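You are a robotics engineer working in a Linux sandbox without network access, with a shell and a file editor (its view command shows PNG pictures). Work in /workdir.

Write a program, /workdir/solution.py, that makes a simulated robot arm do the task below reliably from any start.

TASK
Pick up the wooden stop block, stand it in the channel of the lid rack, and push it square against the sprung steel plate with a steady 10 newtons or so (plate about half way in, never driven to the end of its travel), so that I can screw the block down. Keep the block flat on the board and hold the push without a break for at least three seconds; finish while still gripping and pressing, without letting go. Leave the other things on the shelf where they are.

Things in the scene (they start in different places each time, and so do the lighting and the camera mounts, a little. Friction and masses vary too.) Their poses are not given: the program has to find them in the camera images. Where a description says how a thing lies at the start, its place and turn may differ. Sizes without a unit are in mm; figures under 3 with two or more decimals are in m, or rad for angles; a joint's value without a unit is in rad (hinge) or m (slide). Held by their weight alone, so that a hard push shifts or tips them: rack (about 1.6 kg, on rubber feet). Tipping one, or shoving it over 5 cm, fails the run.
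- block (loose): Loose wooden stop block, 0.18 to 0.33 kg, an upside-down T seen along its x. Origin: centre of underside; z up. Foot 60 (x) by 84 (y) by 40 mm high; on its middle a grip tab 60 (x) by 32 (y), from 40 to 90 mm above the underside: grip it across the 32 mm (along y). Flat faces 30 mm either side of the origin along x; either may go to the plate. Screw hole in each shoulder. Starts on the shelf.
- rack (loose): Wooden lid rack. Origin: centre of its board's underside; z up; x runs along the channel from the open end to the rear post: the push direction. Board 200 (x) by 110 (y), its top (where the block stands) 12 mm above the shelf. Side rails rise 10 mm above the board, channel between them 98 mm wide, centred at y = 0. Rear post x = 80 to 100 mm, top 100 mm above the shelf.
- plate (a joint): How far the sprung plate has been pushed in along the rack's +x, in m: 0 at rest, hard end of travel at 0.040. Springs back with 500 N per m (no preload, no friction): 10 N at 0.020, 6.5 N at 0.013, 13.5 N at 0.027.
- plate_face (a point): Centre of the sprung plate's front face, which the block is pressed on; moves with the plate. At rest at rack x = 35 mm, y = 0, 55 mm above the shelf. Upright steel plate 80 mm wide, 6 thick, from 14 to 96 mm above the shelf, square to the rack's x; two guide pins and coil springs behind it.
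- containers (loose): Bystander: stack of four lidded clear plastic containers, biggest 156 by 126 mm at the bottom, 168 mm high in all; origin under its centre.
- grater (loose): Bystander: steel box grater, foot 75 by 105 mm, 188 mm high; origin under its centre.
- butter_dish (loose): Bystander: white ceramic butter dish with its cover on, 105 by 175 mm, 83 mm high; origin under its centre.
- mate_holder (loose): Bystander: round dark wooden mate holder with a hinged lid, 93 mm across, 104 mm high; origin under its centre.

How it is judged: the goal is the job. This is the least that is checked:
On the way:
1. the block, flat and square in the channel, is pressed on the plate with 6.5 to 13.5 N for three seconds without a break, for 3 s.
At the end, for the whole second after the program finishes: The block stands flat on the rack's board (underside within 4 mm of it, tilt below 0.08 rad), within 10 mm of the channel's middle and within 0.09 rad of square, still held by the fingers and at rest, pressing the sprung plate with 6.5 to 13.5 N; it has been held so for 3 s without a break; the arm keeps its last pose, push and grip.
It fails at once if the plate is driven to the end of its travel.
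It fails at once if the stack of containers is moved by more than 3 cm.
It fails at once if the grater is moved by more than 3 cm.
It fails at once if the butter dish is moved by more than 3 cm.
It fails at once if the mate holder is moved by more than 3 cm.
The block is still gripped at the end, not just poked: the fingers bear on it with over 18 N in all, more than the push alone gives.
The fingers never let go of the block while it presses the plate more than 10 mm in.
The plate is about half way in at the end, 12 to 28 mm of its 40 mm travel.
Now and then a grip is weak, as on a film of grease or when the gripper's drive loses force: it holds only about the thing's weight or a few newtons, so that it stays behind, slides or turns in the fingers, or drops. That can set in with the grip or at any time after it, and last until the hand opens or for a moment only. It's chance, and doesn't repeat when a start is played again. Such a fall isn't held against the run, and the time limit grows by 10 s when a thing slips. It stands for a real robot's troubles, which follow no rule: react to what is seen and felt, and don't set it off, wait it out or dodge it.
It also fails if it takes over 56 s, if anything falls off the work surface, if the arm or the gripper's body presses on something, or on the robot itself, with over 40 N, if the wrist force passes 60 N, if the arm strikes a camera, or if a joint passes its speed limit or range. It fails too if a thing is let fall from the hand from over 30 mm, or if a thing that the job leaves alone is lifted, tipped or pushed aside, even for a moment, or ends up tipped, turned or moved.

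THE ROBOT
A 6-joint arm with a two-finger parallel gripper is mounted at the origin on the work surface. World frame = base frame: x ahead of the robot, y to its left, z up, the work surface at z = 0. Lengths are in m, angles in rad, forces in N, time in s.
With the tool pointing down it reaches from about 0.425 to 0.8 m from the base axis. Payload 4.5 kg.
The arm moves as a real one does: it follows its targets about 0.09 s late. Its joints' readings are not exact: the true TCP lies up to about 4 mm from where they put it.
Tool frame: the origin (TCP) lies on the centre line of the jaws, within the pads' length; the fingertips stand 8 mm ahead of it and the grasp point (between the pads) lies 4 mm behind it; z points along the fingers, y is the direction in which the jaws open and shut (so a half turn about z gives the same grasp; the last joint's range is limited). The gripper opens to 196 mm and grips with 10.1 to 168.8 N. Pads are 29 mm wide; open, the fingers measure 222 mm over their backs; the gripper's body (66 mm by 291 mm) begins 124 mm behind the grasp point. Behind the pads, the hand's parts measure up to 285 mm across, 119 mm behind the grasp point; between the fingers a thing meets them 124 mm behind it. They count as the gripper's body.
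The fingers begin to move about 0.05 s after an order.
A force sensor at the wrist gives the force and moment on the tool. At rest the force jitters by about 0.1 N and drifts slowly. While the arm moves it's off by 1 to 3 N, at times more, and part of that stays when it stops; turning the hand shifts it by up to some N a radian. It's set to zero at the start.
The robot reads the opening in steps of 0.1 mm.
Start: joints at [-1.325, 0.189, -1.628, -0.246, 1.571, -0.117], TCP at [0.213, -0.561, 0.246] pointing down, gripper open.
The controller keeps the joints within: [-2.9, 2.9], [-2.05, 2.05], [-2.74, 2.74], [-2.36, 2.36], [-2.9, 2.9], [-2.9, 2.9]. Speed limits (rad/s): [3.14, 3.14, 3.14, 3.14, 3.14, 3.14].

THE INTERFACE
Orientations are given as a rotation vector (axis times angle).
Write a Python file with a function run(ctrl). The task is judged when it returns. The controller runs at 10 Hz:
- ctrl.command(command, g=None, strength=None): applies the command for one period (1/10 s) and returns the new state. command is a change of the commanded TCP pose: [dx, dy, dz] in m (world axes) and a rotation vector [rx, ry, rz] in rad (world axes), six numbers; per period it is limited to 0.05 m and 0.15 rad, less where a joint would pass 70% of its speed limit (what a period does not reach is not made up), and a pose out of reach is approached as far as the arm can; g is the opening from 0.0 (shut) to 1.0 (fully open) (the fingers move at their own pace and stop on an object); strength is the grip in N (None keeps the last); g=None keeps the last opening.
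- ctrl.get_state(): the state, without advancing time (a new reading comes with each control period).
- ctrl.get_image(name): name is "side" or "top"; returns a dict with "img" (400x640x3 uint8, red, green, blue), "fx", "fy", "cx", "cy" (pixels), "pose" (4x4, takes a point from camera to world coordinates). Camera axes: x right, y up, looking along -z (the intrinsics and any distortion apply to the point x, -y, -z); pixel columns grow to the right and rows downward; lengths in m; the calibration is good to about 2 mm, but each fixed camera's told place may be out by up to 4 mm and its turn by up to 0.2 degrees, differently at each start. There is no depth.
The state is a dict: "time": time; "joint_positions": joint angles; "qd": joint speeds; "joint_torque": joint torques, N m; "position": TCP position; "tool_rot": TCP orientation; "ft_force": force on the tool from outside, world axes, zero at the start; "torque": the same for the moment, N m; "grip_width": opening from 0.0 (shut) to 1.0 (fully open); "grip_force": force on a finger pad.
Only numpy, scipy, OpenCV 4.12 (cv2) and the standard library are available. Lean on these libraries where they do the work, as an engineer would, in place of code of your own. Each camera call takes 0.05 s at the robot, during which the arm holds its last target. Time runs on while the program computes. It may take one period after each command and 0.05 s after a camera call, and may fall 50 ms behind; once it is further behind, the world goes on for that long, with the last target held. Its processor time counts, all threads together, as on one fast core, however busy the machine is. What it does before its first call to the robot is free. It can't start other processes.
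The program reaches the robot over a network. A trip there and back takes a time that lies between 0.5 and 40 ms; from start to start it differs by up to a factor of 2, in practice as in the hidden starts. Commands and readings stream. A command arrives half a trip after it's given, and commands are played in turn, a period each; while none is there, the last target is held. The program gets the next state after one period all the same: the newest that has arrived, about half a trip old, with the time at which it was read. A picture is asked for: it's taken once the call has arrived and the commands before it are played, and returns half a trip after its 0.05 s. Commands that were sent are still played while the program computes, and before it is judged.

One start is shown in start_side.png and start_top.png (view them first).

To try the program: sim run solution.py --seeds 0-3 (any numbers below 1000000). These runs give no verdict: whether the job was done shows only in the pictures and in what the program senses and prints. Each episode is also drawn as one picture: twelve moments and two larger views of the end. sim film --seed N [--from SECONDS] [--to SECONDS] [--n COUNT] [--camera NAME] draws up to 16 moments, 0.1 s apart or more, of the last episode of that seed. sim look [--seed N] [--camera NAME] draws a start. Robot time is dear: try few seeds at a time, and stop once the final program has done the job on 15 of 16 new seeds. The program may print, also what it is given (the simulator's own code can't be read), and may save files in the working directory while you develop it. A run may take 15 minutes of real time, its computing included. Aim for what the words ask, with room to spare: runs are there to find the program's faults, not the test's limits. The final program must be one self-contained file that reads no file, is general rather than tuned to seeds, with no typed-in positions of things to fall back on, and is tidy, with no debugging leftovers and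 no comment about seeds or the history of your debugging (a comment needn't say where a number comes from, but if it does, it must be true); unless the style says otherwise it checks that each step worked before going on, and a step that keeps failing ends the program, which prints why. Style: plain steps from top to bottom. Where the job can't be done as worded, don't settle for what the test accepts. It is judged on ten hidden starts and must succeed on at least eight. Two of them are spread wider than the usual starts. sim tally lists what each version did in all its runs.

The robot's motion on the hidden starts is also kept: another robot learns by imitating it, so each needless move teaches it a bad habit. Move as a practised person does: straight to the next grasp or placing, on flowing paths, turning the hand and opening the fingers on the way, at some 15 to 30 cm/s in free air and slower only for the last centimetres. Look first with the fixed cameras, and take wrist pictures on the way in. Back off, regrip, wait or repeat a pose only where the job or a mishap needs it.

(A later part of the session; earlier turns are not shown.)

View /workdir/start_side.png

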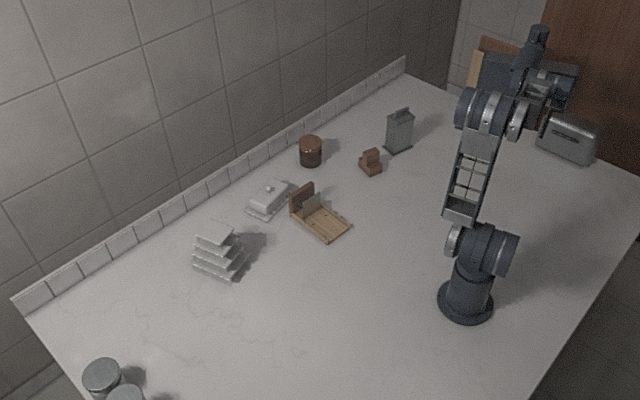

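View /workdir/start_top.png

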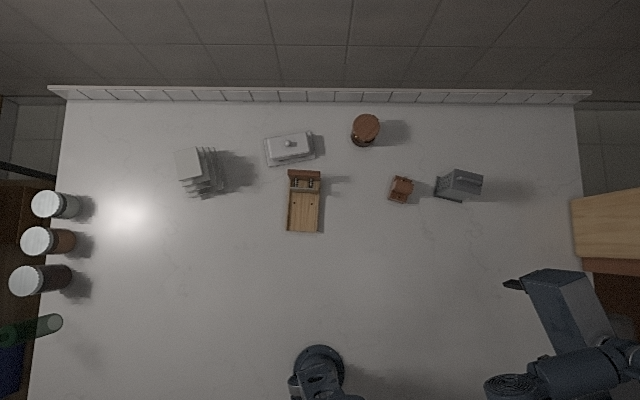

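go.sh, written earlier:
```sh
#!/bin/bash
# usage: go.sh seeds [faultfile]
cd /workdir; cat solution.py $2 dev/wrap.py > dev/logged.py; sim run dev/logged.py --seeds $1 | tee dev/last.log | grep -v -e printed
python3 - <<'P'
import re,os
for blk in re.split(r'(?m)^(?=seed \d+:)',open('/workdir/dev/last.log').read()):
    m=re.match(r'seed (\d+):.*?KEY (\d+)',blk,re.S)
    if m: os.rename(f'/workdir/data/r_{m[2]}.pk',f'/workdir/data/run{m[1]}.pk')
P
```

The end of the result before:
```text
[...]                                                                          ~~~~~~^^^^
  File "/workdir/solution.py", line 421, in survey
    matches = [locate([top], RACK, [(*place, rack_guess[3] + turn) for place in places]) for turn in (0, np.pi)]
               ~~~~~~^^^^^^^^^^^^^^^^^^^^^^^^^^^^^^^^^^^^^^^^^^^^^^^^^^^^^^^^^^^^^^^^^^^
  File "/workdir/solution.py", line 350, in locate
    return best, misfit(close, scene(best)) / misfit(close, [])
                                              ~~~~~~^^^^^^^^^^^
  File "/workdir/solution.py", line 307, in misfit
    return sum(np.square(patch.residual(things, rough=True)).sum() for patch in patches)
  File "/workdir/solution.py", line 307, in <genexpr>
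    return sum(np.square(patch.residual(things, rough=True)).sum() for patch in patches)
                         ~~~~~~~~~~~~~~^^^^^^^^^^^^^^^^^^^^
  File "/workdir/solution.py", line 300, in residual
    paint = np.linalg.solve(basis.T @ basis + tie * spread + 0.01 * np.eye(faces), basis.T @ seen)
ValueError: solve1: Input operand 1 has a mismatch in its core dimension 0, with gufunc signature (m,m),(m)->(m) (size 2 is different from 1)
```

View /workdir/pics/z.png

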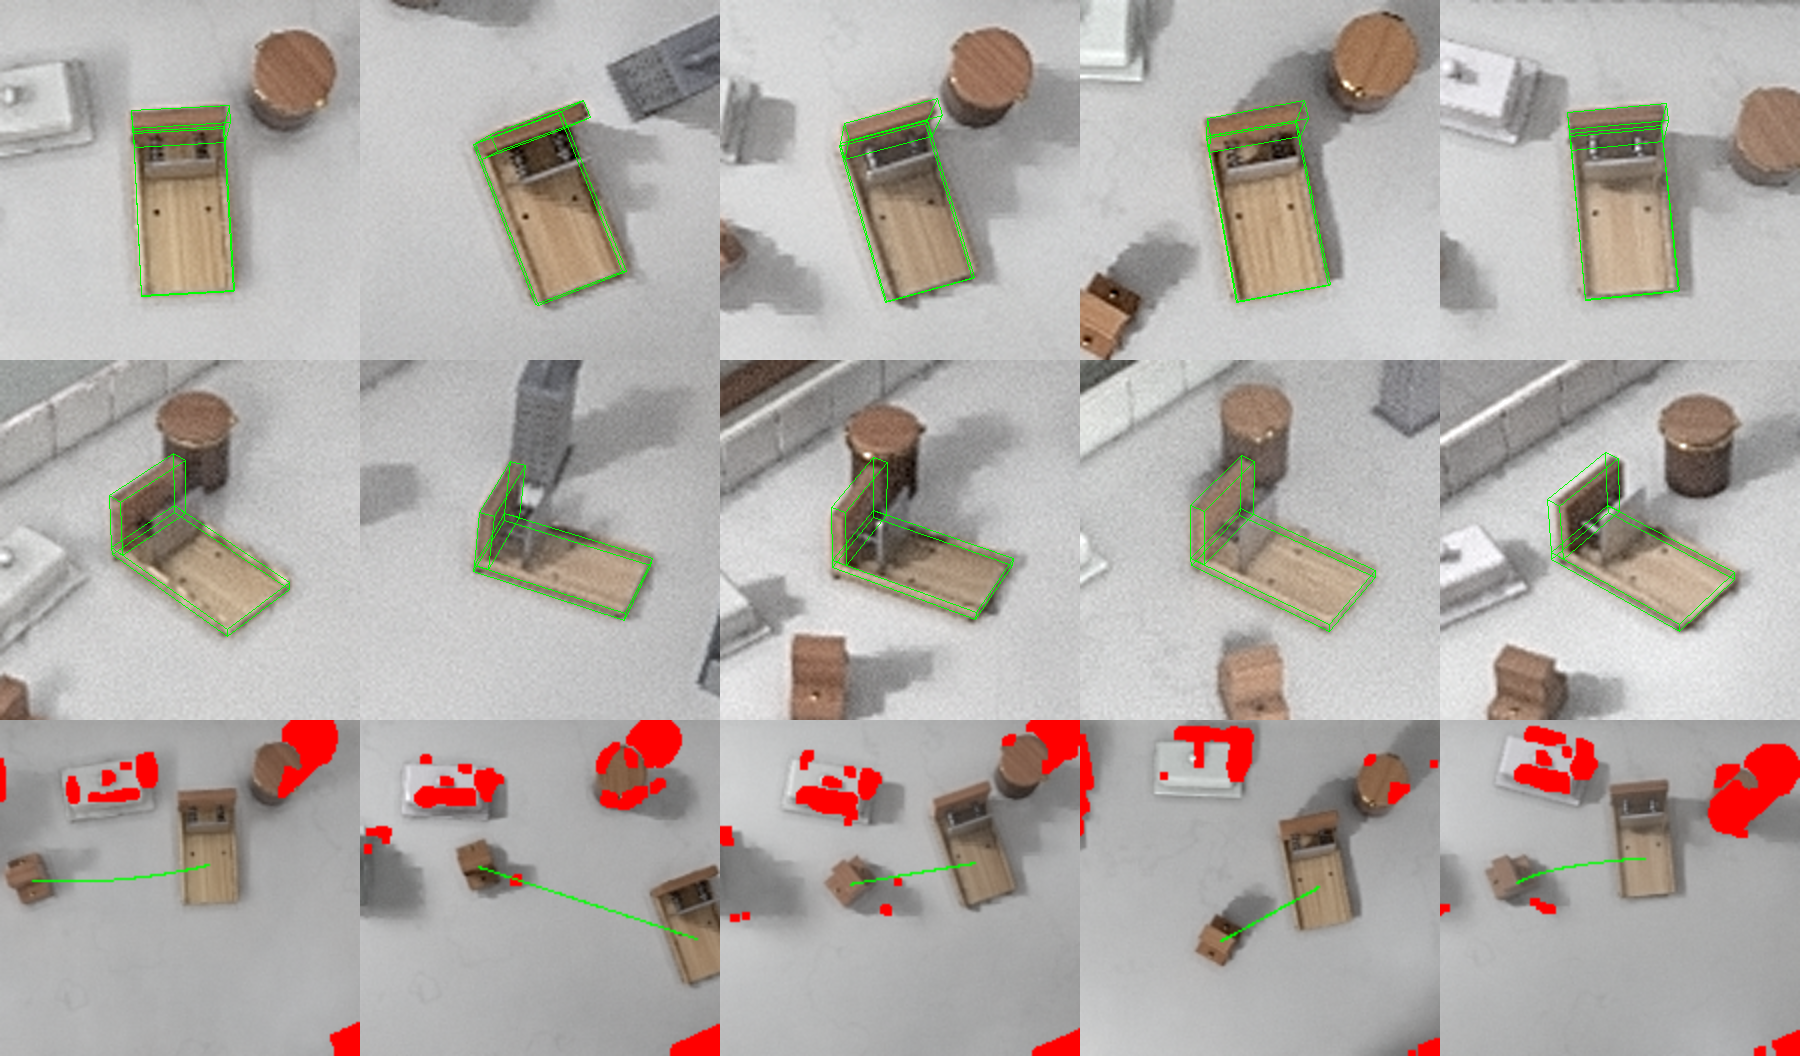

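```bash
cd /workdir && cat solution.py
```

```bash
cd /workdir && cat dev/t17.py; cat dev/t18.py; cat dev/go.sh; cat dev/wrap.py; cat dev/ends.py; sim tally | tail -40
```

```text
"""Stand the stop block in the lid rack's channel and hold it against the sprung plate.

The steps are in run(), at the bottom. Things are found by matching ray-cast box models to the
pictures; the board and the plate are found by touch.
"""
import cv2
import numpy as np
from scipy.interpolate import BPoly
from scipy.optimize import least_squares
from scipy.spatial import cKDTree
from scipy.spatial.transform import Rotation

cv2.setNumThreads(1)

MM = 0.001
PERIOD = 0.1
UP = np.array([0.0, 0.0, 1.0])

# A shape is a list of boxes, each given by two opposite corners.
BLOCK = MM * np.array([[[-30, -42, 0], [30, 42, 40]],          # foot
                       [[-30, -16, 40], [30, 16, 90]]])        # tab
RACK = MM * np.array([[[-100, -55, 0], [100, 55, 12]],         # board
                      [[-100, -55, 12], [80, -49, 22]],        # rails
                      [[-100, 49, 12], [80, 55, 22]],
                      [[80, -55, 12], [100, 55, 100]],         # post
                      [[35, -40, 14], [41, 40, 96]]])          # plate at rest
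HOLDER_RADIUS, HOLDER_HEIGHT = 47 * MM, 104 * MM
TAB_WIDTH = 32 * MM
BOARD_TOP = 12 * MM
RAIL_HEIGHT = 10 * MM
SPRING = 500.0              # N/m
FULL_OPENING = 196 * MM

SPEED = 0.28                # m/s in free air
FEELING_SPEED = 0.03        # m/s where the fingers might meet something
ACCELERATION, BRAKING, SWERVE = 0.6, 0.4, 1.2       # m/s^2

GRIP_HEIGHT = 73 * MM       # high on the tab, so that the gripper's body stays above the grater
OPENING = 70 * MM
WIDE_OPENING = 100 * MM     # after a mishap, when the block may stand askew
CARRY_HEIGHT = 48 * MM      # a block that slides down in the fingers still clears the rails
TRAVEL_HEIGHT = 250 * MM    # the fingertips clear everything on the shelf
PLACE_X = -22 * MM          # where the block is set down, along the channel
TOUCH_X = 5 * MM            # where it meets the plate
SLIDE = 2.0 * MM            # per period, while feeling for the plate
STROKE = 24 * MM            # the hand's travel past the touch: 10 N, and a little for the rack's creep
CARRY_GRIP = 20.0           # N; light, so that the pads yield if the block lands early
PUSH_GRIP = 80.0            # N
HOLD_DOWN = 26.0            # N on the board; without it the rack slides away at about 5 N
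HOLD_TIME = 3.5
ATTEMPTS = 7


class Failure(Exception):
    """The job cannot go on."""


class Mishap(Exception):
    """A step went wrong in a way that a fresh grip can mend."""


# ------------------------------------------------------------------ geometry
# Poses are 4x4 matrices. The hand's frame is the tool's, turned over so that z points up.

def pose(x=0.0, y=0.0, z=0.0, yaw=0.0, pitch=0.0, roll=0.0):
    frame = np.eye(4)
    frame[:3, :3] = Rotation.from_euler("ZYX", [yaw, pitch, roll]).as_matrix()
    frame[:3, 3] = x, y, z
    return frame


def apply(frame, points):
    return np.asarray(points) @ frame[:3, :3].T + frame[:3, 3]


def place_in(base, frame):
    """The origin of a frame in the coordinates of another."""
    return apply(np.linalg.inv(base), frame[:3, 3])


def yaw_of(frame):
    return np.arctan2(frame[1, 0], frame[0, 0])


def turn_between(start, end):
    return Rotation.from_matrix(end[:3, :3] @ start[:3, :3].T).as_rotvec()


def corners(boxes, frame):
    return apply(frame, boxes[:, np.array(list(np.ndindex(2, 2, 2))), [0, 1, 2]].reshape(-1, 3))


def grid(xs, ys, z=0.0):
    return np.stack(np.meshgrid(xs, ys, [z], indexing="ij"), axis=-1)[:, :, 0]


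def cylinder(x, y, radius, height):
    angles = np.arange(24) * np.pi / 12
    return np.array([[x + radius * np.cos(a), y + radius * np.sin(a), z] for a in angles for z in (0, height)])


def bezier(*points):
    spacing = (1 - np.cos(np.linspace(0, np.pi, 200))) / 2
    return BPoly(np.array(points)[:, None], [0, 1])(spacing)


def lengths_along(path):
    return np.r_[0, np.cumsum(np.linalg.norm(np.diff(path, axis=0), axis=1))]


# ------------------------------------------------------------------ the arm

class Arm:
    def __init__(self, ctrl):
        self.ctrl = ctrl
        self.state = ctrl.get_state()
        self.target = self.hand
        self.tare()

    def tare(self):
        """From here on, count force and torque from their present readings."""
        self.zero = self.state

    @property
    def hand(self):
        frame = pose(*self.state["position"])
        frame[:3, :3] = Rotation.from_rotvec(self.state["tool_rot"]).as_matrix() * [1, -1, -1]
        return frame

    @property
    def force(self):
        return np.subtract(self.state["ft_force"], self.zero["ft_force"])

    @property
    def torque(self):
        return np.subtract(self.state["torque"], self.zero["torque"])

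    @property
    def opening(self):
        return self.state["grip_width"] * FULL_OPENING

    @property
    def holding(self):
        return abs(self.opening - TAB_WIDTH) < 6 * MM

    @property
    def squeezing(self):
        return self.state["grip_force"] > 0.3

    @property
    def crooked(self):
        return self.opening > TAB_WIDTH + 0.8 * MM

    @property
    def shape(self):
        gap = self.opening / 2 / MM
        return MM * np.array([[[-13.5, gap, -7], [13.5, gap + 12, 128]],       # fingers
                              [[-13.5, -gap - 12, -7], [13.5, -gap, 128]],
                              [[-33, -145, 134], [33, 145, 240]]])             # body

    def step(self, target, opening=None, strength=None):
        """Command a pose of the hand for one period."""
        change = np.r_[target[:3, 3] - self.target[:3, 3], turn_between(self.target, target)]
        fraction = None if opening is None else opening / FULL_OPENING
        self.state = self.ctrl.command(change, g=fraction, strength=strength)
        self.target = target

    def shift(self, change, **grip):
        self.step(pose(*change) @ self.target, **grip)

    def wait(self, periods, **grip):
        for _ in range(periods):
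            self.step(self.target, **grip)

    def plan(self, path, goal, slow_end=0.0):
        """Poses, one per period, that flow along a path while the hand turns to face as goal does."""
        along = lengths_along(path)
        pieces = np.diff(along) + 1e-9
        bend = np.linalg.norm(np.diff(np.diff(path, axis=0) / pieces[:, None], axis=0), axis=1) / pieces[1:]
        limit = np.where(along[-1] - along[1:-1] < slow_end, FEELING_SPEED, SPEED)
        squared = np.r_[0, np.minimum(limit ** 2, SWERVE / (bend + 1e-9)), 0]
        ahead = along[:, None] - along
        speed = np.sqrt((squared + 2 * np.maximum(ACCELERATION * ahead, -BRAKING * ahead)).min(1))
        times = np.r_[0, np.cumsum(2 * pieces / (speed[1:] + speed[:-1] + 1e-6))]
        turn = turn_between(self.target, goal)
        periods = int(max(times[-1], np.linalg.norm(turn) / 0.6) / PERIOD) + 1
        poses = []
        for progress in np.arange(1, periods + 1) / periods:
            frame = pose(*[np.interp(progress * times[-1], times, axis) for axis in path.T])
            share = np.clip((progress - 0.1) / 0.7, 0, 1)
            turned = Rotation.from_rotvec(turn * share ** 2 * (3 - 2 * share))
            frame[:3, :3] = turned.as_matrix() @ self.target[:3, :3]
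            poses.append(frame)
        return poses

    def move(self, goal, via=()):
        for frame in self.plan(bezier(self.target[:3, 3], *via, goal[:3, 3]), goal):
            self.step(frame)


# ------------------------------------------------------------------ matching models to pictures

CELL = 4 * MM
SHELF_X = np.arange(0.25, 0.92, CELL)
SHELF_Y = np.arange(-0.62, 0.62, CELL)
SUBPIXELS = np.array([[-3, -1], [-1, 3], [1, -3], [3, 1]]) / 8


class View:
    """One picture, balanced so that the bare shelf is white."""

    def __init__(self, shot, correction):
        self.camera = pose(*correction) @ np.asarray(shot["pose"])
        self.focal = np.array([shot["fx"], -shot["fy"]])
        self.centre = np.array([shot["cx"], shot["cy"]])
        self.rgb = shot["img"].astype(np.float32)
        self.rgb /= np.median(self.on_shelf(self.rgb)[::8, ::8], axis=(0, 1))
        self.ignore()

    def project(self, points):
        local = apply(np.linalg.inv(self.camera), points)
        return self.centre + self.focal * local[..., :2] / -local[..., 2:]

    def on_shelf(self, image, height=0.0):
        """An image of this view, redrawn as a map of the level at that height."""
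        pixels = np.float32(self.project(grid(SHELF_X, SHELF_Y, height)))
        return cv2.remap(image, pixels, None, cv2.INTER_LINEAR)

    def wood_map(self, height):
        red, green, blue = cv2.split(self.on_shelf(self.rgb, height))
        return np.clip(((red - blue) / (green + 0.15) - 0.08) / 0.12, 0, 1)

    def outline(self, points):
        """The pixels covered by the hull of some points, with a margin."""
        mask = np.zeros(self.rgb.shape[:2], np.uint8)
        cv2.fillConvexPoly(mask, cv2.convexHull(np.int32(self.project(points).round())), 1)
        return cv2.dilate(mask, np.ones((7, 7)))

    def hidden_by(self, points, height=0.0):
        """A map of the cells at that height which lie behind the hull of some points."""
        return self.on_shelf(self.outline(points), height) > 0

    def ignore(self, *hulls):
        """Leave these things, and only these, out of comparisons with models."""
        self.useful = sum((self.outline(points) for points in hulls), np.zeros(self.rgb.shape[:2])) == 0


class Patch:
    """The part of a view around some points, for comparison with (shape, pose) pairs.

    Each face takes the flat colour that suits it best, so the lighting needn't be known.
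    """

    def __init__(self, view, points, fixed=()):
        pixels = view.project(points)
        low = np.maximum(pixels.min(0) - 6, 0).astype(int)
        high = np.minimum(pixels.max(0) + 7, view.rgb.shape[1::-1]).astype(int)
        window = np.s_[low[1]:high[1], low[0]:high[0]]
        red, green, blue = cv2.split(view.rgb[window])
        grey = 0.3 * red + 0.6 * green + 0.1 * blue
        light = cv2.GaussianBlur(grey, (0, 0), 1.5) + 0.15
        warmth, redness = red - blue, red - 2 * green + blue        # wood from shelf, block from board
        self.useful = view.useful[window]
        self.colour = np.stack([warmth / light, 4 * redness / light], axis=-1)[self.useful]
        self.shade = 0.35 * grey[self.useful, None]
        pixels = np.stack(np.meshgrid(*map(np.arange, low, high)), axis=-1).reshape(-1, 1, 2)
        slopes = ((pixels + SUBPIXELS - view.centre) / view.focal).reshape(-1, 2)
        self.rays = np.float32(view.camera[:3, :3] @ np.c_[slopes, -np.ones(len(slopes))].T)
        self.eye = view.camera[:3, 3]
        self.backdrop = self.cast(fixed, np.full(len(slopes), np.inf, np.float32), np.zeros(len(slopes), int), [0])

    def cast(self, things, depth, face, owners):
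        """Add things to a rendering: each ray's depth and face, and the thing each face belongs to."""
        depth, face, owners = depth.copy(), face.copy(), owners.copy()
        for boxes, frame in things:
            owner = owners[-1] + 1
            inverse = 1 / (np.float32(frame[:3, :3].T) @ self.rays + np.float32(1e-12))
            for box in np.float32(boxes - apply(np.linalg.inv(frame), self.eye)):
                first, second = box[:, :, None] * inverse
                entries = np.minimum(first, second)
                entry = entries.max(0)
                hit = np.flatnonzero(entry < np.minimum(np.maximum(first, second).min(0), depth))
                depth[hit] = entry[hit]
                face[hit] = len(owners) + entries[:, hit].argmax(0)
                owners += [owner] * 3
        return depth, face, owners

    def residual(self, things, rough):
        """Picture minus model. A rough comparison uses colour alone, which shadows hardly change."""
        _, face, owners = self.cast(things, *self.backdrop)
        count, faces, owners = self.useful.size, len(owners), np.array(owners)
        slots = np.arange(count).repeat(len(SUBPIXELS)) * faces + face
        cover = np.float32(np.bincount(slots, minlength=count * faces)) / len(SUBPIXELS)
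        # Faces of one thing are drawn towards one colour, or a thin one could pass for the shelf.
        spread = np.eye(faces) - (owners[:, None] == owners) / np.bincount(owners)[owners]
        errors = []
        for seen, blur, tie in [(self.colour, 1.5, 30), (self.shade, 0.6, 2)][:1 if rough else 2]:
            basis = cv2.GaussianBlur(cover.reshape(*self.useful.shape, faces), (7, 7), blur)[self.useful]
            seen = seen - seen.mean(0)
            paint = np.linalg.solve(basis.T @ basis + tie * spread + 0.01 * np.eye(faces), basis.T @ seen)
            errors.append((seen - basis @ np.float32(paint)).ravel())
        errors = np.concatenate(errors).astype(float)
        return errors if rough else errors / np.sqrt(np.hypot(1, errors / 0.03))


def misfit(patches, things):
    return sum(np.square(patch.residual(things, rough=True)).sum() for patch in patches)


def fit(patches, scene, guesses, steps):
    """Find the x for which scene(x) looks most like the patches, starting at the best guess.

    The steps are changes of x that move an edge by about 1 mm; a step of zero keeps that entry.
    """
    moves = np.diag(steps)[np.flatnonzero(steps)]

    def errors(u, rough):
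        things = scene(best + u @ moves)
        return np.concatenate([patch.residual(things, rough) for patch in patches])

    def slopes(u, rough):
        size = 2 if rough else 1
        return np.stack([errors(u + d, rough) - errors(u - d, rough) for d in size * np.eye(len(u))], 1) / (2 * size)

    best = min(guesses, key=lambda x: misfit(patches, scene(x)))
    for rough in (True, False):
        found = least_squares(errors, np.zeros(len(moves)), slopes, args=(rough,), x_scale=8.0, ftol=3e-3, max_nfev=8)
        best = best + found.x @ moves
    return best


def locate(views, shape, guesses, fixed=(), upright=True):
    """Refine the best of some guesses, given as the arguments of pose(), of where a thing is.

    Also returns the share of the colour around it that it leaves unexplained: 0 is a perfect match.
    """
    def scene(x):
        return [(shape, pose(*x))]

    def patches(around):
        points = np.vstack([corners(shape, pose(*x)) for x in around])
        return [Patch(view, points, fixed) for view in views]

    guesses = [np.r_[guess, np.zeros(6 - len(guess))] for guess in guesses]
    wide = patches(guesses)
    start = min(guesses, key=lambda x: misfit(wide, scene(x)))
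    turn, tilt = MM / shape[0, 1, 0], 0 if upright else 1
    best = fit(patches([start]), scene, [start], np.array([MM, MM, tilt * MM, turn, tilt * turn, tilt * turn]))
    close = patches([best])
    return best, misfit(close, scene(best)) / misfit(close, [])


def best_rectangle(evidence, box):
    """The (x, y, 0, yaw) at which a box's footprint is fullest on a map, and its surroundings emptiest."""
    reach = np.ceil(np.hypot(*box[1, :2]) / CELL) + 4
< truncated lines 356-466 >
...UP)])
    patches = [Patch(scene.look("side"), points, [(RACK, scene.rack)])]
    guesses = [np.array([x, y, 0, 0, 0]) * MM for x in (-7, 0, 7) for y in (-7, 0, 7)]
    best = fit(patches, things, guesses, np.array([MM, MM, MM, 0, 0]))
    slid = [np.r_[best[:3], drop * MM, pitch] for drop in (-8, -16) for pitch in (-0.3, 0, 0.3)]
    if min(misfit(patches, things(x)) for x in slid) < 0.8 * misfit(patches, things(best)):
        best = fit(patches, things, slid, np.array([MM, MM, MM, MM, 0.02]))
    scene.correct(np.array([-best[0], -best[1], 0]))
    return best[2]


def track_rack(arm, scene, view):
    """Follow the rack by its open half, which the hand doesn't hide. Returns how far it has gone along its x."""
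    old = scene.rack
    points = corners(MM * np.array([[[-100, -55, 0], [0, 55, 22]]]), old)
    patches = [Patch(view, points, [(arm.shape, arm.hand), (BLOCK, scene.block)])]
    guesses = [np.array([x * MM, 0, 0]) for x in (0, 5, 10, 15)]
    x, y, yaw = fit(patches, lambda x: [(RACK, old @ pose(x[0], x[1], yaw=x[2]))], guesses, np.array([MM, MM, 0.01]))
    knocked = abs(y) > 5 * MM or abs(yaw) > 0.035       # anything less is within this fit's error
    scene.rack = old @ (pose(x, y, yaw=yaw) if knocked else pose(x))
    return x


def find_block_again(arm, scene):
    """Find the block near where it was last held: from the side, or else by making way for both cameras."""
    def guesses(reach, turns):
        offsets = np.arange(-reach, reach + 1, 12) * MM
        for x, y, _ in apply(scene.block, grid(offsets, offsets)).reshape(-1, 3):
            on_rack = np.all(np.abs(place_in(scene.rack, pose(x, y))) < RACK[0, 1])
            for turn in turns:
                yield x, y, BOARD_TOP * on_rack, yaw_of(scene.block) + turn

    side = scene.look("side")
    fixed = [(RACK, scene.rack), (arm.shape, arm.hand)]
    if scene.block_in_channel:
        places = apply(scene.rack, grid(np.arange(-70, 10, 5) * MM, np.array([-10, 0, 10]) * MM, BOARD_TOP))
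        nearby = [(*place, yaw_of(scene.rack)) for place in places.reshape(-1, 3)]
    else:
        nearby = guesses(36, (-0.3, 0, 0.3))
    block, error = locate([side], BLOCK, nearby, fixed)
    if error > (0.7 if scene.block_in_channel else 0.3):
        above = np.r_[arm.target[:2, 3], TRAVEL_HEIGHT]
        arm.move(pose(yaw=-0.65) @ pose(*above, yaw_of(arm.target)), via=[above, above])
        top, side = scene.look("top"), scene.look("side")
        wider = guesses(60, np.arange(4) * np.pi / 4)
        block, error = locate([top, side], BLOCK, wider, [(RACK, scene.rack)], upright=False)
        if error > 0.7 or pose(*block)[2, 2] < 0.8:
            raise Failure("the block fell, and can't be found standing up")
    scene.block = pose(*block)
    track_rack(arm, scene, side)


# ------------------------------------------------------------------ the steps

def grasp_pose(arm, scene):
    if scene.block_in_channel:
        return scene.rack @ pose(place_in(scene.rack, scene.block)[0], 0, BOARD_TOP + GRIP_HEIGHT)
    # Of the two ways round, take the one with less turning that the last joint can reach.
    x, y, z = apply(scene.block, GRIP_HEIGHT * UP)
    yaws = [yaw for yaw in yaw_of(scene.block) + np.pi * np.arange(-2, 3) if abs(np.arctan2(y, x) - yaw) < 2.5]
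    return pose(x, y, z, min(yaws, key=lambda yaw: abs(yaw - yaw_of(arm.target)) + 1.2 * abs(yaw - yaw_of(scene.rack))))


def pick(arm, scene, wary):
    """Grip the tab. Returns the TCP's height above the block's underside."""
    goal = grasp_pose(arm, scene)
    start, end = arm.target[:3, 3], goal[:3, 3]
    via = []
    x, y, _ = np.abs(place_in(goal, arm.target))
    if x > 25 * MM or y > 15 * MM or np.linalg.norm(turn_between(arm.target, goal)) > 0.35:     # not astride the tab
        height = max(start[2], end[2] + 50 * MM)
        middle = (start + end)[:2] / 2
        middle *= max(1, min(np.hypot(*start[:2]), np.hypot(*end[:2])) / np.hypot(*middle))     # round the base
        via = [np.r_[middle, height], np.r_[end[:2], height], end + 0.6 * (height - end[2]) * UP]
        if start[2] < end[2] + 30 * MM:
            via = [np.r_[start[:2], height]] * 2 + via
    arm.tare()
    for frame in arm.plan(bezier(start, *via, end), goal, slow_end=40 * MM if wary else 0.0):
        arm.step(frame, opening=WIDE_OPENING if wary else OPENING)
        if arm.force[2] > 10:
            arm.step(pose(z=5 * MM) @ arm.hand)
            raise Mishap("a finger came down on something")

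    arm.tare()
    for _ in range(10):
        before = arm.opening
        arm.wait(1, opening=0.0, strength=CARRY_GRIP)
        if arm.squeezing and (arm.opening < TAB_WIDTH + MM or before - arm.opening < 0.2 * MM):
            break
    if np.linalg.norm(arm.hand[:3, 3] - end) > 8 * MM:
        raise Failure("the arm can't reach the block")
    if not arm.holding:
        raise Mishap(f"the fingers closed to {arm.opening / MM:.0f} mm, not on the tab")
    return arm.hand[2, 3] - end[2] + GRIP_HEIGHT


def carry_path(start, end, scene):
    """The straightest low curve that keeps the block clear of everything, or else an arc over it all."""
    post_and_plate = [grid(box[:, 0], np.linspace(*box[:, 1], 12)).reshape(-1, 3) for box in RACK[3:]]
    obstacles = np.vstack([scene.obstacles, apply(scene.rack, np.vstack(post_and_plate))])[:, :2]

    def distances(points):
        """From the nearest of the points to each obstacle, and to the ground that's too near the base."""
        return np.r_[cKDTree(points[:, :2]).query(obstacles)[0], np.hypot(*points.T[:2]).min() - 0.32]

    def shortfall(curve):
        return max(0, (wanted - distances(curve[::4])).max())

    wanted = np.minimum(62 * MM, distances(np.array([start, end])) - 2 * MM)
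    middle = (start + end) / 2
    inward = np.r_[-middle[:2] / np.hypot(*middle[:2]), 0]
    curves = [bezier(start, start + share * (end - start) + bow * inward, end)
              for bow in sorted(np.arange(-0.1, 0.25, 0.025), key=abs) for share in (0.5, 0.75, 0.25)]
    path = min(curves, key=shortfall)
    height = max(end[2], start[2] + CARRY_HEIGHT - BOARD_TOP)
    if shortfall(path) > 12 * MM:
        path, height = curves[0], TRAVEL_HEIGHT + 30 * MM

    # Rise and sink along quarter ellipses.
    along = lengths_along(path[:, :2])
    span = min(50 * MM, along[-1] / 2)
    rise, sink = (np.sqrt(1 - (1 - np.minimum(run / span, 1)) ** 2) for run in (along, along[-1] - along))
    path[:, 2] = height - (height - start[2]) * (1 - rise) - (height - end[2]) * (1 - sink)
    return path


def carry(arm, scene, grip_height):
    """Bring the block over the channel, square to the rack."""
    goal = scene.rack @ pose(PLACE_X, 0, CARRY_HEIGHT + grip_height)
    for frame in arm.plan(carry_path(arm.target[:3, 3], goal[:3, 3], scene), goal) + [goal]:
        motion = frame[:3, 3] - arm.target[:3, 3]
        arm.step(frame)
        if not arm.holding:
            for share in (0.6, 0.2):
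                arm.shift(share * motion, opening=WIDE_OPENING)
            raise Mishap("the block slipped out of the fingers")
        scene.block = arm.hand @ pose(z=-grip_height)


def descend(arm, scene, x, level, deepest):
    """Sink to the channel's middle at x, slowing towards the level where the board should be felt.

    Returns how far above that level the block was stopped, and to which side of its middle.
    """
    goal = scene.rack @ pose(x, 0, level)
    speed = 0.0
    while arm.force[2] < 4:
        gap = arm.target[2, 3] - level
        if gap < -deepest or not (arm.holding and arm.squeezing):
            raise Mishap("the block slipped while it was set down")
        speed = min(speed + 0.03, np.clip(3.5 * gap, 0.008, 0.07))
        frame = goal.copy()
        frame[:3, 3] = np.r_[0.55 * arm.target[:2, 3] + 0.45 * goal[:2, 3], level + gap - speed * PERIOD]
        arm.step(frame)
    arm.shift(max(0, arm.hand[2, 3] - 2 * MM - arm.target[2, 3]) * UP)
    lever = -0.27 * UP          # from the sensor to the block's underside
    side = np.sign((arm.torque - np.cross(lever, arm.force)) @ scene.rack[:3, 0])
    return arm.hand[2, 3] - level, side


def set_down(arm, scene, grip_height):
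    """Line the block up with the channel and stand it on the board."""
    ahead = sight_hand(arm, scene, grip_height)
    x, level = PLACE_X - ahead, BOARD_TOP + grip_height
    scene.block = scene.rack @ pose(PLACE_X, 0, BOARD_TOP)
    arm.tare()
    early, side = descend(arm, scene, x, level, 4 * MM)
    if abs(early - RAIL_HEIGHT) < 1.5 * MM:
        print("The block met a rail; moving over.")
        scene.correct(-side * 7 * MM * scene.rack[:3, 1])
        arm.move(scene.rack @ pose(x, 0, level + RAIL_HEIGHT + 3 * MM), via=[arm.target[:3, 3] + 8 * MM * UP])
        arm.wait(1)
        early, _ = descend(arm, scene, x, level, 4 * MM)
    if abs(early) > 1.5 * MM:
        raise Mishap(f"the block has shifted in the fingers: it landed {early / MM:+.1f} mm from its level")
    if abs(ahead) > 11 * MM:
        raise Mishap("the block is held too near one end of its tab")


def reseat(arm, scene, grip_height):
    """After a fresh grip in the channel: centre the block, leave a run-up to the plate, and feel for the board."""
    if arm.crooked:
        # It leans on a rail. Draw it away from the side it was seen on; if that didn't do, the other way.
        scene.nudge = -scene.nudge or -np.copysign(10 * MM, place_in(scene.rack, scene.block)[1])
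        arm.move(arm.target @ pose(0, scene.nudge, 2 * MM))
        raise Mishap("the block was not standing flat in the channel")
    ahead = sight_hand(arm, scene, grip_height)
    x, _, z = place_in(scene.rack, arm.target)
    x = min(x, PLACE_X + 5 * MM - ahead)
    arm.move(scene.rack @ pose(x, 0, z))
    descend(arm, scene, x, z, RAIL_HEIGHT + 2 * MM)


class Press:
    """Moves the hand along the channel while it bears down on the board, and notices slips."""

    def __init__(self, arm, rack):
        self.arm, self.rack = arm, rack
        self.level = arm.hand[2, 3]

    def feel(self):
        """The hand's place along the channel, its push along it, and its push on the board."""
        load = self.arm.force
        return place_in(self.rack, self.arm.hand)[0], -load @ self.rack[:3, 0], load[2]

    def advance(self, distance):
        lift = np.clip((self.feel()[2] - HOLD_DOWN) * 0.04 * MM, -0.6 * MM, 0.6 * MM)
        self.arm.shift(distance * self.rack[:3, 0] + lift * UP, strength=PUSH_GRIP)
        if self.arm.hand[2, 3] < self.level - 1.0 * MM or not self.arm.holding:
            raise Mishap("the block slipped while it was pressed")
        if self.arm.crooked:
            raise Mishap("the block is crooked between the pads")


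def plate_contact(samples):
    """Where the hand was when the block met the plate: from there, the spring adds to the board's friction."""
    x, forward, down = np.array(samples).T
    candidates = np.arange(x[0], x[-1] + MM, 0.25 * MM)
    friction = forward - SPRING * np.maximum(x - candidates[:, None], 0)
    errors = friction - np.outer(friction @ down / (down @ down), down)
    return candidates[np.square(errors).sum(1).argmin()]


def feel_for_plate(press):
    """Slide the block along the channel until the spring is felt. Returns the hand's place at contact."""
    for share in (0, 0.6, 1):
        press.advance(share * SLIDE)
    samples = []
    while True:
        press.advance(SLIDE)
        samples.append(press.feel())
        contact, x = plate_contact(samples), samples[-1][0]
        if (x - contact > 4.5 * MM and len(samples) > 4) or x > TOUCH_X + 18 * MM:
            break
    if not samples[1][0] < contact < TOUCH_X + 12 * MM:
        raise Mishap("the plate was not felt where it should be")
    return contact


def drive_plate_in(arm, scene, press, contact):
    """Push the plate half way in. Returns how far in it is: the hand's travel, less the rack's.

    The rack's feet can barely hold 10 N plus the sliding block's friction, but its inertia can, for one
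    brisk stroke. Once the block stands still, that friction helps to hold the rack.
    """
    stroke = contact + STROKE - press.feel()[0] - SLIDE         # the moving hand is a period behind its target
    for attempt in range(3):
        for distance in (stroke, 0, 0, 0):
            press.advance(distance)
        travel = press.feel()[0] - contact
        scene.block = scene.rack @ pose(TOUCH_X + travel, 0, BOARD_TOP)
        creep = track_rack(arm, scene, scene.look("side"))
        depth = travel - creep
        print(f"The plate is {depth / MM:.1f} mm in; the rack slid {creep / MM:.1f} mm.")
        if depth > 25.5 * MM:
            raise Mishap("the plate is too far in")
        if depth > (16.5 if attempt == 0 else 15) * MM:
            return depth
        if attempt < 2:
            # A slippery rack: draw back to the plate, and take a longer, faster stroke.
            for share in (0.15, 0.35, 0.35, 0.15, 0):
                press.advance(-share * depth)
            contact += creep
            stroke = contact + STROKE + min(creep / 2, 4 * MM) - press.feel()[0]
    raise Failure("the rack slides away before the plate is half way in")


def hold(press):
    for _ in range(round(HOLD_TIME / PERIOD)):
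        press.advance(0.0)
        if press.feel()[2] < HOLD_DOWN / 2:
            raise Mishap("the grip gave way during the hold")


def let_go(arm, scene):
    """Take any load off the board and the plate, then open the fingers; an empty hand rises clear."""
    x, y, z = place_in(scene.rack, arm.hand)
    if arm.holding and scene.block_in_channel:
        arm.shift(max(0, z - arm.target[2, 3]) * UP)
        if x > PLACE_X + 12 * MM:
            arm.move(scene.rack @ pose(PLACE_X + 5 * MM, y, z))
    rise = 0.0 if arm.holding and arm.squeezing else max(0, z + 12 * MM - arm.target[2, 3])
    for share in (0.5, 0.35, 0.15, 0.0):
        arm.shift(share * rise * UP, opening=WIDE_OPENING)


def run(ctrl):
    arm, scene = Arm(ctrl), Scene(ctrl)
    try:
        survey(scene)
        for attempt in range(ATTEMPTS):
            try:
                grip_height = pick(arm, scene, wary=attempt > 0)
                if scene.block_in_channel:
                    reseat(arm, scene, grip_height)
                else:
                    carry(arm, scene, grip_height)
                    set_down(arm, scene, grip_height)
                press = Press(arm, scene.rack)
                contact = feel_for_plate(press)
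                depth = drive_plate_in(arm, scene, press, contact)
                hold(press)
                print(f"Done: still gripping, and pressing the plate with about {SPRING * depth:.1f} N.")
                return
            except Mishap as mishap:
                print(f"Regripping: {mishap}.")
                let_go(arm, scene)
                find_block_again(arm, scene)
        raise Failure(f"no success in {ATTEMPTS} attempts")
    except Failure as failure:
        print(f"Stopped: {failure}.")
```

```text
import sys,pickle,time,glob,re; sys.path.insert(0,'/workdir')
import solution as S; from solution import *
np.set_printoptions(precision=2,suppress=True,linewidth=200)
L=S.locate; R=[]
def loc(*a,**k):
    r=L(*a,**k); R.append(r); return r
S.locate=loc; rows=[]
class C:
    def __init__(s,d): s.d=d
    def get_image(s,n): return s.d[n][0]
    def get_state(s): return s.d['state']
for s in sorted(int(re.findall(r'\d+',f)[0]) for f in glob.glob('/workdir/data/s*.pkl')):
    c=C(pickle.load(open(f'/workdir/data/s{s}.pkl','rb'))); sc=Scene(c); R.clear(); t=time.process_time(); survey(sc); t=time.process_time()-t
    a=Arm(c); g=grasp_pose(a,sc); p=carry_path(g[:3,3],apply(sc.rack,[PLACE_X,0,.121]),sc)
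    e=[r[1] for r in R]; ok=min(R[:2],key=lambda r:r[1])[0]; b=sorted(R[3:5],key=lambda r:r[1]); dy=abs(np.sin(b[0][0][3]-b[1][0][3]))
    row=[min(e[:2]),max(e[:2])/min(e[:2]),e[2],b[0][1],b[1][1]/b[0][1] if dy>.3 else 9,len(R),yaw_of(sc.rack),(ok-R[2][0])[3]*57,np.linalg.norm((ok-R[2][0])[:2])*1e3,p[:,2].max(),t]; rows.append(row)
    if row[1]<2.2 or row[3]>.1 or row[4]<1.8 or row[5]>5 or abs(row[7])>2 or row[9]>.13 or s in(3004,3005): print(s,np.array(row))
print(len(rows),'\nrackerr ratio sideerr blkerr ratio n yaw dyaw dpos z t\n',np.min(rows,0),'\n',np.median(rows,0),'\n',np.max(rows,0))
import sys,pickle; sys.path.insert(0,'/workdir')
from solution import *
class C:
    def __init__(s,d): s.d=d
    def get_image(s,n): return s.d[n][0]
    def get_state(s): return s.d['state']
cols=[]
for s in sys.argv[1:]:
    c=C(pickle.load(open(f'/workdir/data/s{s}.pkl','rb'))); sc=Scene(c); survey(sc); col=[]
    for n in ('top','side'):
        v=sc.look(n); lo=v.project(apply(sc.rack,[.03,0,.03])).astype(int)-60
        im=cv2.resize(np.clip(v.rgb[lo[1]:lo[1]+120,lo[0]:lo[0]+120,::-1]*200,0,255).astype(np.uint8),None,fx=3,fy=3,interpolation=cv2.INTER_CUBIC)
        for b in RACK[[0,3]]:
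            u=((v.project(corners(b[None],sc.rack))-lo+.5)*3).astype(np.int32)
            for i in range(8):
                for k in (1,2,4):
                    if not i&k: cv2.line(im,u[i],u[i|k],(0,255,0),1)
        col.append(im)
    v=sc.look('top'); g=grasp_pose(Arm(c),sc); p=carry_path(g[:3,3],apply(sc.rack,[PLACE_X,0,.121]),sc)
    im=np.clip(v.on_shelf(v.rgb)[...,::-1]*170,0,255).astype(np.uint8)
    for pts,cl in ((sc.obstacles,(0,0,255)),(p,(0,255,0))): im[((pts[:,0]-.25)/CELL).round().astype(int),((pts[:,1]+.62)/CELL).round().astype(int)]=cl
    col.append(cv2.resize(im[::-1,::-1][:,60:240],(360,336))); cols.append(np.vstack(col))
cv2.imwrite('/workdir/pics/z.png',np.hstack(cols))
#!/bin/bash
# usage: go.sh seeds [faultfile]
cd /workdir; cat solution.py $2 dev/wrap.py > dev/logged.py; sim run dev/logged.py --seeds $1 | tee dev/last.log | grep -v -e printed
python3 - <<'P'
import re,os
for blk in re.split(r'(?m)^(?=seed \d+:)',open('/workdir/dev/last.log').read()):
    m=re.match(r'seed (\d+):.*?KEY (\d+)',blk,re.S)
    if m: os.rename(f'/workdir/data/r_{m[2]}.pk',f'/workdir/data/run{m[1]}.pk')
P

# ---- dev logging
import pickle as _pk, sys as _sys, traceback as _tb
_run=run; _locate=locate; _fit=fit; FAULT=globals().get('FAULT')
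def locate(views,shape,*a,**k):
    b,e=_locate(views,shape,*a,**k); print('  locate',len(views),len(shape),np.round(b,3),'err %.2f'%e); return b,e
def fit(p,s,g,st):
    b=_fit(p,s,g,st)
    if len(st)!=6: print('  fit',np.round(b*1e3,1))
    return b
class _C:
    def __init__(s,c): s.c=c; s.log=[]; s.shots=[]; s.n={}
    def get_state(s): return s.c.get_state()
    def tags(s):
        f=_sys._getframe(2); n=[]
        while f: n.append(f); f=f.f_back
        i=[x.f_code is _run.__code__ for x in n].index(True); return n[i-1].f_code.co_name,n[i].f_locals
    def command(s,d,g=None,strength=None):
        tag,L=s.tags(); s.n[tag]=s.n.get(tag,0)+1
        if FAULT: d,g,strength=FAULT(tag,s.n[tag],L,d,g,strength)
        r=s.c.command(d,g=g,strength=strength); s.log.append(dict(r,tag=tag,d=d,rack=L['scene'].rack)); return r
    def get_image(s,n):
        tag,L=s.tags(); r=s.c.get_image(n); sc=L['scene']
        s.shots.append(dict(name=n,shot=r,tag=tag,state=L['arm'].state,rack=sc.rack,block=sc.block,corr=dict(sc.correction),gh=L.get('grip_height'))); return r
def run(ctrl):
    c=_C(ctrl)
    try: _run(c)
    except Exception as e: print(_tb.format_exc()[-600:])
    finally:
        key=int(abs(c.shots[0]['shot']['pose'][0,3])*1e9%100000)
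        end={n:ctrl.get_image(n) for n in ('top','side')}
        _pk.dump((c.log,c.shots,end),open('/workdir/data/r_%d.pk'%key,'wb')); print('  KEY',key)
import sys,pickle; sys.path.insert(0,'/workdir')
from solution import *
T=[]
for s in sys.argv[1:]:
    log,shots,end=pickle.load(open(f'/workdir/data/run{s}.pk','rb')); v=View(end['side'],np.zeros(3))
    c=v.project(apply(log[-1]['rack'],[0,0,.045])).astype(int)
    im=cv2.resize(np.clip(v.rgb[c[1]-38:c[1]+38,c[0]-42:c[0]+42,::-1].clip(0)**.8*230,0,255).astype(np.uint8),None,fx=5,fy=5,interpolation=cv2.INTER_CUBIC)
    cv2.putText(im,s,(5,25),0,.8,(0,0,255),2); T.append(im)
while len(T)%4: T.append(T[0]*0)
cv2.imwrite('/workdir/pics/z.png',np.vstack([np.hstack(T[i:i+4]) for i in range(0,len(T),4)]))
versions 1-13: 129 runs
version 14, dev/logged.py: 4 runs, on seeds 0,3,7,10; peak wrist force 41 N, highest fall 15 mm, largest shift of a thing to be left alone 0 mm
version 15, dev/logged.py: 2 runs, on seeds 0,9; peak wrist force 63 N, highest fall 16 mm, largest shift of a thing to be left alone 0 mm
version 16, dev/logged.py: 4 runs, on seeds 3,9,12,110; peak wrist force 61 N, highest fall 18 mm, largest shift of a thing to be left alone 0 mm
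version 17, dev/logged.py: 2 runs, on seeds 5-6; peak wrist force 37 N, highest fall 0 mm, largest shift of a thing to be left alone 0 mm
version 18, dev/logged.py: 1 runs, on seeds 9; peak wrist force 60 N, highest fall 14 mm, largest shift of a thing to be left alone 0 mm
version 19, dev/logged.py: 3 runs, on seeds 1,9,103; peak wrist force 37 N, highest fall 20 mm, largest shift of a thing to be left alone 0 mm
version 20, dev/logged.py: 2 runs, on seeds 2,15; peak wrist force 36 N, highest fall 1 mm, largest shift of a thing to be left alone 0 mm
version 21, solution.py: 8 runs, on seeds 2000-2007; peak wrist force 36 N, highest fall 0 mm, largest shift of a thing to be left alone 0 mm
version 22, dev/logged.py: 3 runs, on seeds 2000-2002; peak wrist force 36 N, highest fall 0 mm, largest shift of a thing to be left alone 0 mm
version 23, dev/restroke.py: 1 runs, on seeds 2001; peak wrist force 31 N, highest fall 0 mm, largest shift of a thing to be left alone 0 mm
version 24, solution.py: 8 runs, on seeds 3000-3007; peak wrist force 38 N, highest fall 1 mm, largest shift of a thing to be left alone 0 mm
version 25, dev/logged.py: 2 runs, on seeds 3004-3005; peak wrist force 28 N, highest fall 3 mm, largest shift of a thing to be left alone 0 mm
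The program as it stands hasn't run.
```

```bash
cd /workdir && python3 - <<'E'
s=open('solution.py').read()
old="""            basis = cv2.GaussianBlur(cover.reshape(*self.useful.shape, faces), (7, 7), blur)[self.useful]
"""
new="""            basis = np.atleast_3d(cv2.GaussianBlur(cover.reshape(*self.useful.shape, faces), (7, 7), blur))[self.useful]
"""
assert old in s
open('solution.py','w').write(s.replace(old,new))
E
awk 'length>120' solution.py; sed -n 352,470p solution.py; OPENBLAS_NUM_THREADS=1 python3 dev/t17.py; python3 dev/t18.py 208 215 226 3003 3004
```

```text

def best_rectangle(evidence, box):
    """The (x, y, 0, yaw) at which a box's footprint is fullest on a map, and its surroundings emptiest."""
    reach = np.ceil(np.hypot(*box[1, :2]) / CELL) + 4
    offsets = grid(*[CELL * np.arange(-reach, reach + 1)] * 2)
    matches = []
    for yaw in np.arange(-np.pi / 2, np.pi / 2, np.pi / 18):
        outside = (np.abs(apply(pose(yaw=-yaw), offsets)) - box[1])[..., :2].max(-1)
        inner, ring = outside < 0, (outside > CELL) & (outside < 4 * CELL)
        score = cv2.filter2D(evidence, -1, np.float32(inner / inner.sum() - ring / ring.sum()))
        _, peak, _, (column, row) = cv2.minMaxLoc(score)
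        matches.append((peak, SHELF_X[row], SHELF_Y[column], 0.0, yaw))
    return np.array(max(matches)[1:])


def best_disc(evidence, radius):
    """The (x, y) at which a disc is fullest on a map."""
    disc = cv2.getStructuringElement(cv2.MORPH_ELLIPSE, (2 * round(radius / CELL) + 1,) * 2)
    _, _, _, (column, row) = cv2.minMaxLoc(cv2.filter2D(evidence, -1, np.float32(disc)))
    return SHELF_X[row], SHELF_Y[column]


# ------------------------------------------------------------------ looking

class Scene:
    """Where things are, in the arm's own coordinates, and how far out each camera is from those."""

    def __init__(self, ctrl):
        self.ctrl = ctrl
        self.correction = {"top": np.zeros(3), "side": np.zeros(3)}
        self.rack = self.block = self.obstacles = None
        self.distractions = []
        self.nudge = 0.0        # how the block was last drawn off a rail

    def look(self, name):
        view = View(self.ctrl.get_image(name), self.correction[name])
        view.ignore(*self.distractions)
        return view

    def correct(self, change):
        """Take it that the cameras saw everything short of its place by this much."""
        self.rack = pose(*change) @ self.rack
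        self.correction = {name: old + change for name, old in self.correction.items()}

    @property
    def block_in_channel(self):
        x, y, _ = place_in(self.rack, self.block)
        askew = abs(np.sin(yaw_of(self.block) - yaw_of(self.rack)))
        return -75 * MM < x < 30 * MM and abs(y) < 16 * MM and askew < 0.3


def survey(scene):
    """Find the rack, the block and the other things, with the arm still out of the way."""
    top, side = scene.look("top"), scene.look("side")

    # Roughly place the three wooden things, largest first.
    rack_guess = best_rectangle(top.wood_map(BOARD_TOP + RAIL_HEIGHT), RACK[0])
    board = corners(RACK[:3], pose(*rack_guess))
    wood = top.wood_map(HOLDER_HEIGHT) * ~top.hidden_by(board, HOLDER_HEIGHT)
    holder = cylinder(*best_disc(wood, HOLDER_RADIUS), HOLDER_RADIUS, HOLDER_HEIGHT)
    shoulder = BLOCK[0, 1, 2]
    wood = top.wood_map(shoulder) * ~top.hidden_by(board, shoulder) * ~top.hidden_by(holder, shoulder)
    block_guess = best_rectangle(wood, BLOCK[0])
    scene.distractions = [holder]

    # Fit the rack either way round. Then shift the cameras so that they agree on its place.
    for view in (top, side):
        view.ignore(holder, corners(BLOCK, pose(*block_guess)))
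    places = apply(pose(*rack_guess), grid(np.arange(-30, 31, 10) * MM, np.array([-8, 0, 8]) * MM)).reshape(-1, 3)
    matches = [locate([top], RACK, [(*place, rack_guess[3] + turn) for place in places]) for turn in (0, np.pi)]
    from_top, error = min(matches, key=lambda match: match[1])
    from_side, _ = locate([side], RACK, [from_top])
    if error > 0.4 or np.linalg.norm((from_top - from_side)[:2]) > 40 * MM:
        raise Failure("the rack can't be made out in the pictures")
    rack = 0.65 * from_top + 0.35 * from_side
    scene.rack = pose(*rack)
    for name, view, seen in (("top", top, from_top), ("side", side, from_side)):
        scene.correction[name] = (rack - seen)[:3]
        view.ignore(holder)
        view.camera = pose(*scene.correction[name]) @ view.camera

    # Fit the block, lengthwise and crosswise.
    matches = [locate([top, side], BLOCK, [block_guess + [0, 0, 0, turn] for turn in turns], [(RACK, scene.rack)])
               for turns in np.arange(-2, 6).reshape(2, 4) * np.pi / 8]
    block, error = min(matches, key=lambda match: match[1])
    if error > 0.4:
        raise Failure("the block can't be made out in the pictures")
    scene.block = pose(*block)
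    scene.obstacles = np.vstack([holder, standing_things(scene, top, side)])


def standing_things(scene, top, side):
    """The shelf cells taken by other things: the bare shelf and its shadows look the same from both cameras."""
    first, second = (np.log(cv2.GaussianBlur(view.on_shelf(view.rgb).mean(2), (0, 0), 1) + 0.05)
                     for view in (top, side))
    difference = np.uint8(np.clip(128 + 200 * (first - second), 0, 255))
    raised = np.uint8(cv2.absdiff(difference, cv2.medianBlur(difference, 61)) > 25)
    for view in (top, side):
        raised[view.hidden_by(corners(RACK, scene.rack)) | view.hidden_by(corners(BLOCK, scene.block))] = 0
    _, labels, stats, _ = cv2.connectedComponentsWithStats(cv2.morphologyEx(raised, cv2.MORPH_OPEN, np.ones((4, 4))))
    return grid(SHELF_X, SHELF_Y)[(labels > 0) & (stats[labels, cv2.CC_STAT_AREA] > 60)]


def sight_hand(arm, scene, grip_height):
    """See the hand and the rack in one picture, which cancels the errors of camera and arm.

    Returns how far ahead of the pads' middle the block is held.
    """
    hand, shape = arm.hand, arm.shape

    def things(x):
        seen = pose(x[0], x[1]) @ hand
        return [(shape, seen), (BLOCK, seen @ pose(x[2], 0, x[3], pitch=x[4]) @ pose(z=-grip_height))]

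    points = np.vstack([corners(BLOCK, hand @ pose(z=-grip_height)), apply(hand, 40 * MM * UP)])
    patches = [Patch(scene.look("side"), points, [(RACK, scene.rack)])]
    guesses = [np.array([x, y, 0, 0, 0]) * MM for x in (-7, 0, 7) for y in (-7, 0, 7)]
    best = fit(patches, things, guesses, np.array([MM, MM, MM, 0, 0]))
    slid = [np.r_[best[:3], drop * MM, pitch] for drop in (-8, -16) for pitch in (-0.3, 0, 0.3)]
7 [ 0.1   2.14  0.06  0.06  3.11  5.   -0.26 -0.35  8.76  0.12  0.73]
115 [ 0.16  2.13  0.09  0.05  3.26  5.    0.33 -0.77  3.07  0.12  0.67]
214 [ 0.1   2.13  0.13  0.08  2.71  5.    0.41  0.34 11.5   0.12  0.6 ]
3004 [0.13 2.92 0.12 0.05 9.   5.   0.12 0.46 9.41 0.12 0.81]
3005 [ 0.15  2.36  0.13  0.06  2.81  5.    0.22 -1.38  6.49  0.12  0.7 ]
88 
rackerr ratio sideerr blkerr ratio n yaw dyaw dpos z t
 [ 0.05  2.13  0.04  0.03  2.09  5.   -0.49 -1.87  0.47  0.12  0.55] 
 [ 0.1   3.79  0.09  0.05  4.25  5.   -0.04 -0.11  6.39  0.12  0.66] 
 [ 0.16  7.79  0.17  0.09  9.    5.    0.5   1.61 17.95  0.12  0.83]
```

View /workdir/pics/z.png

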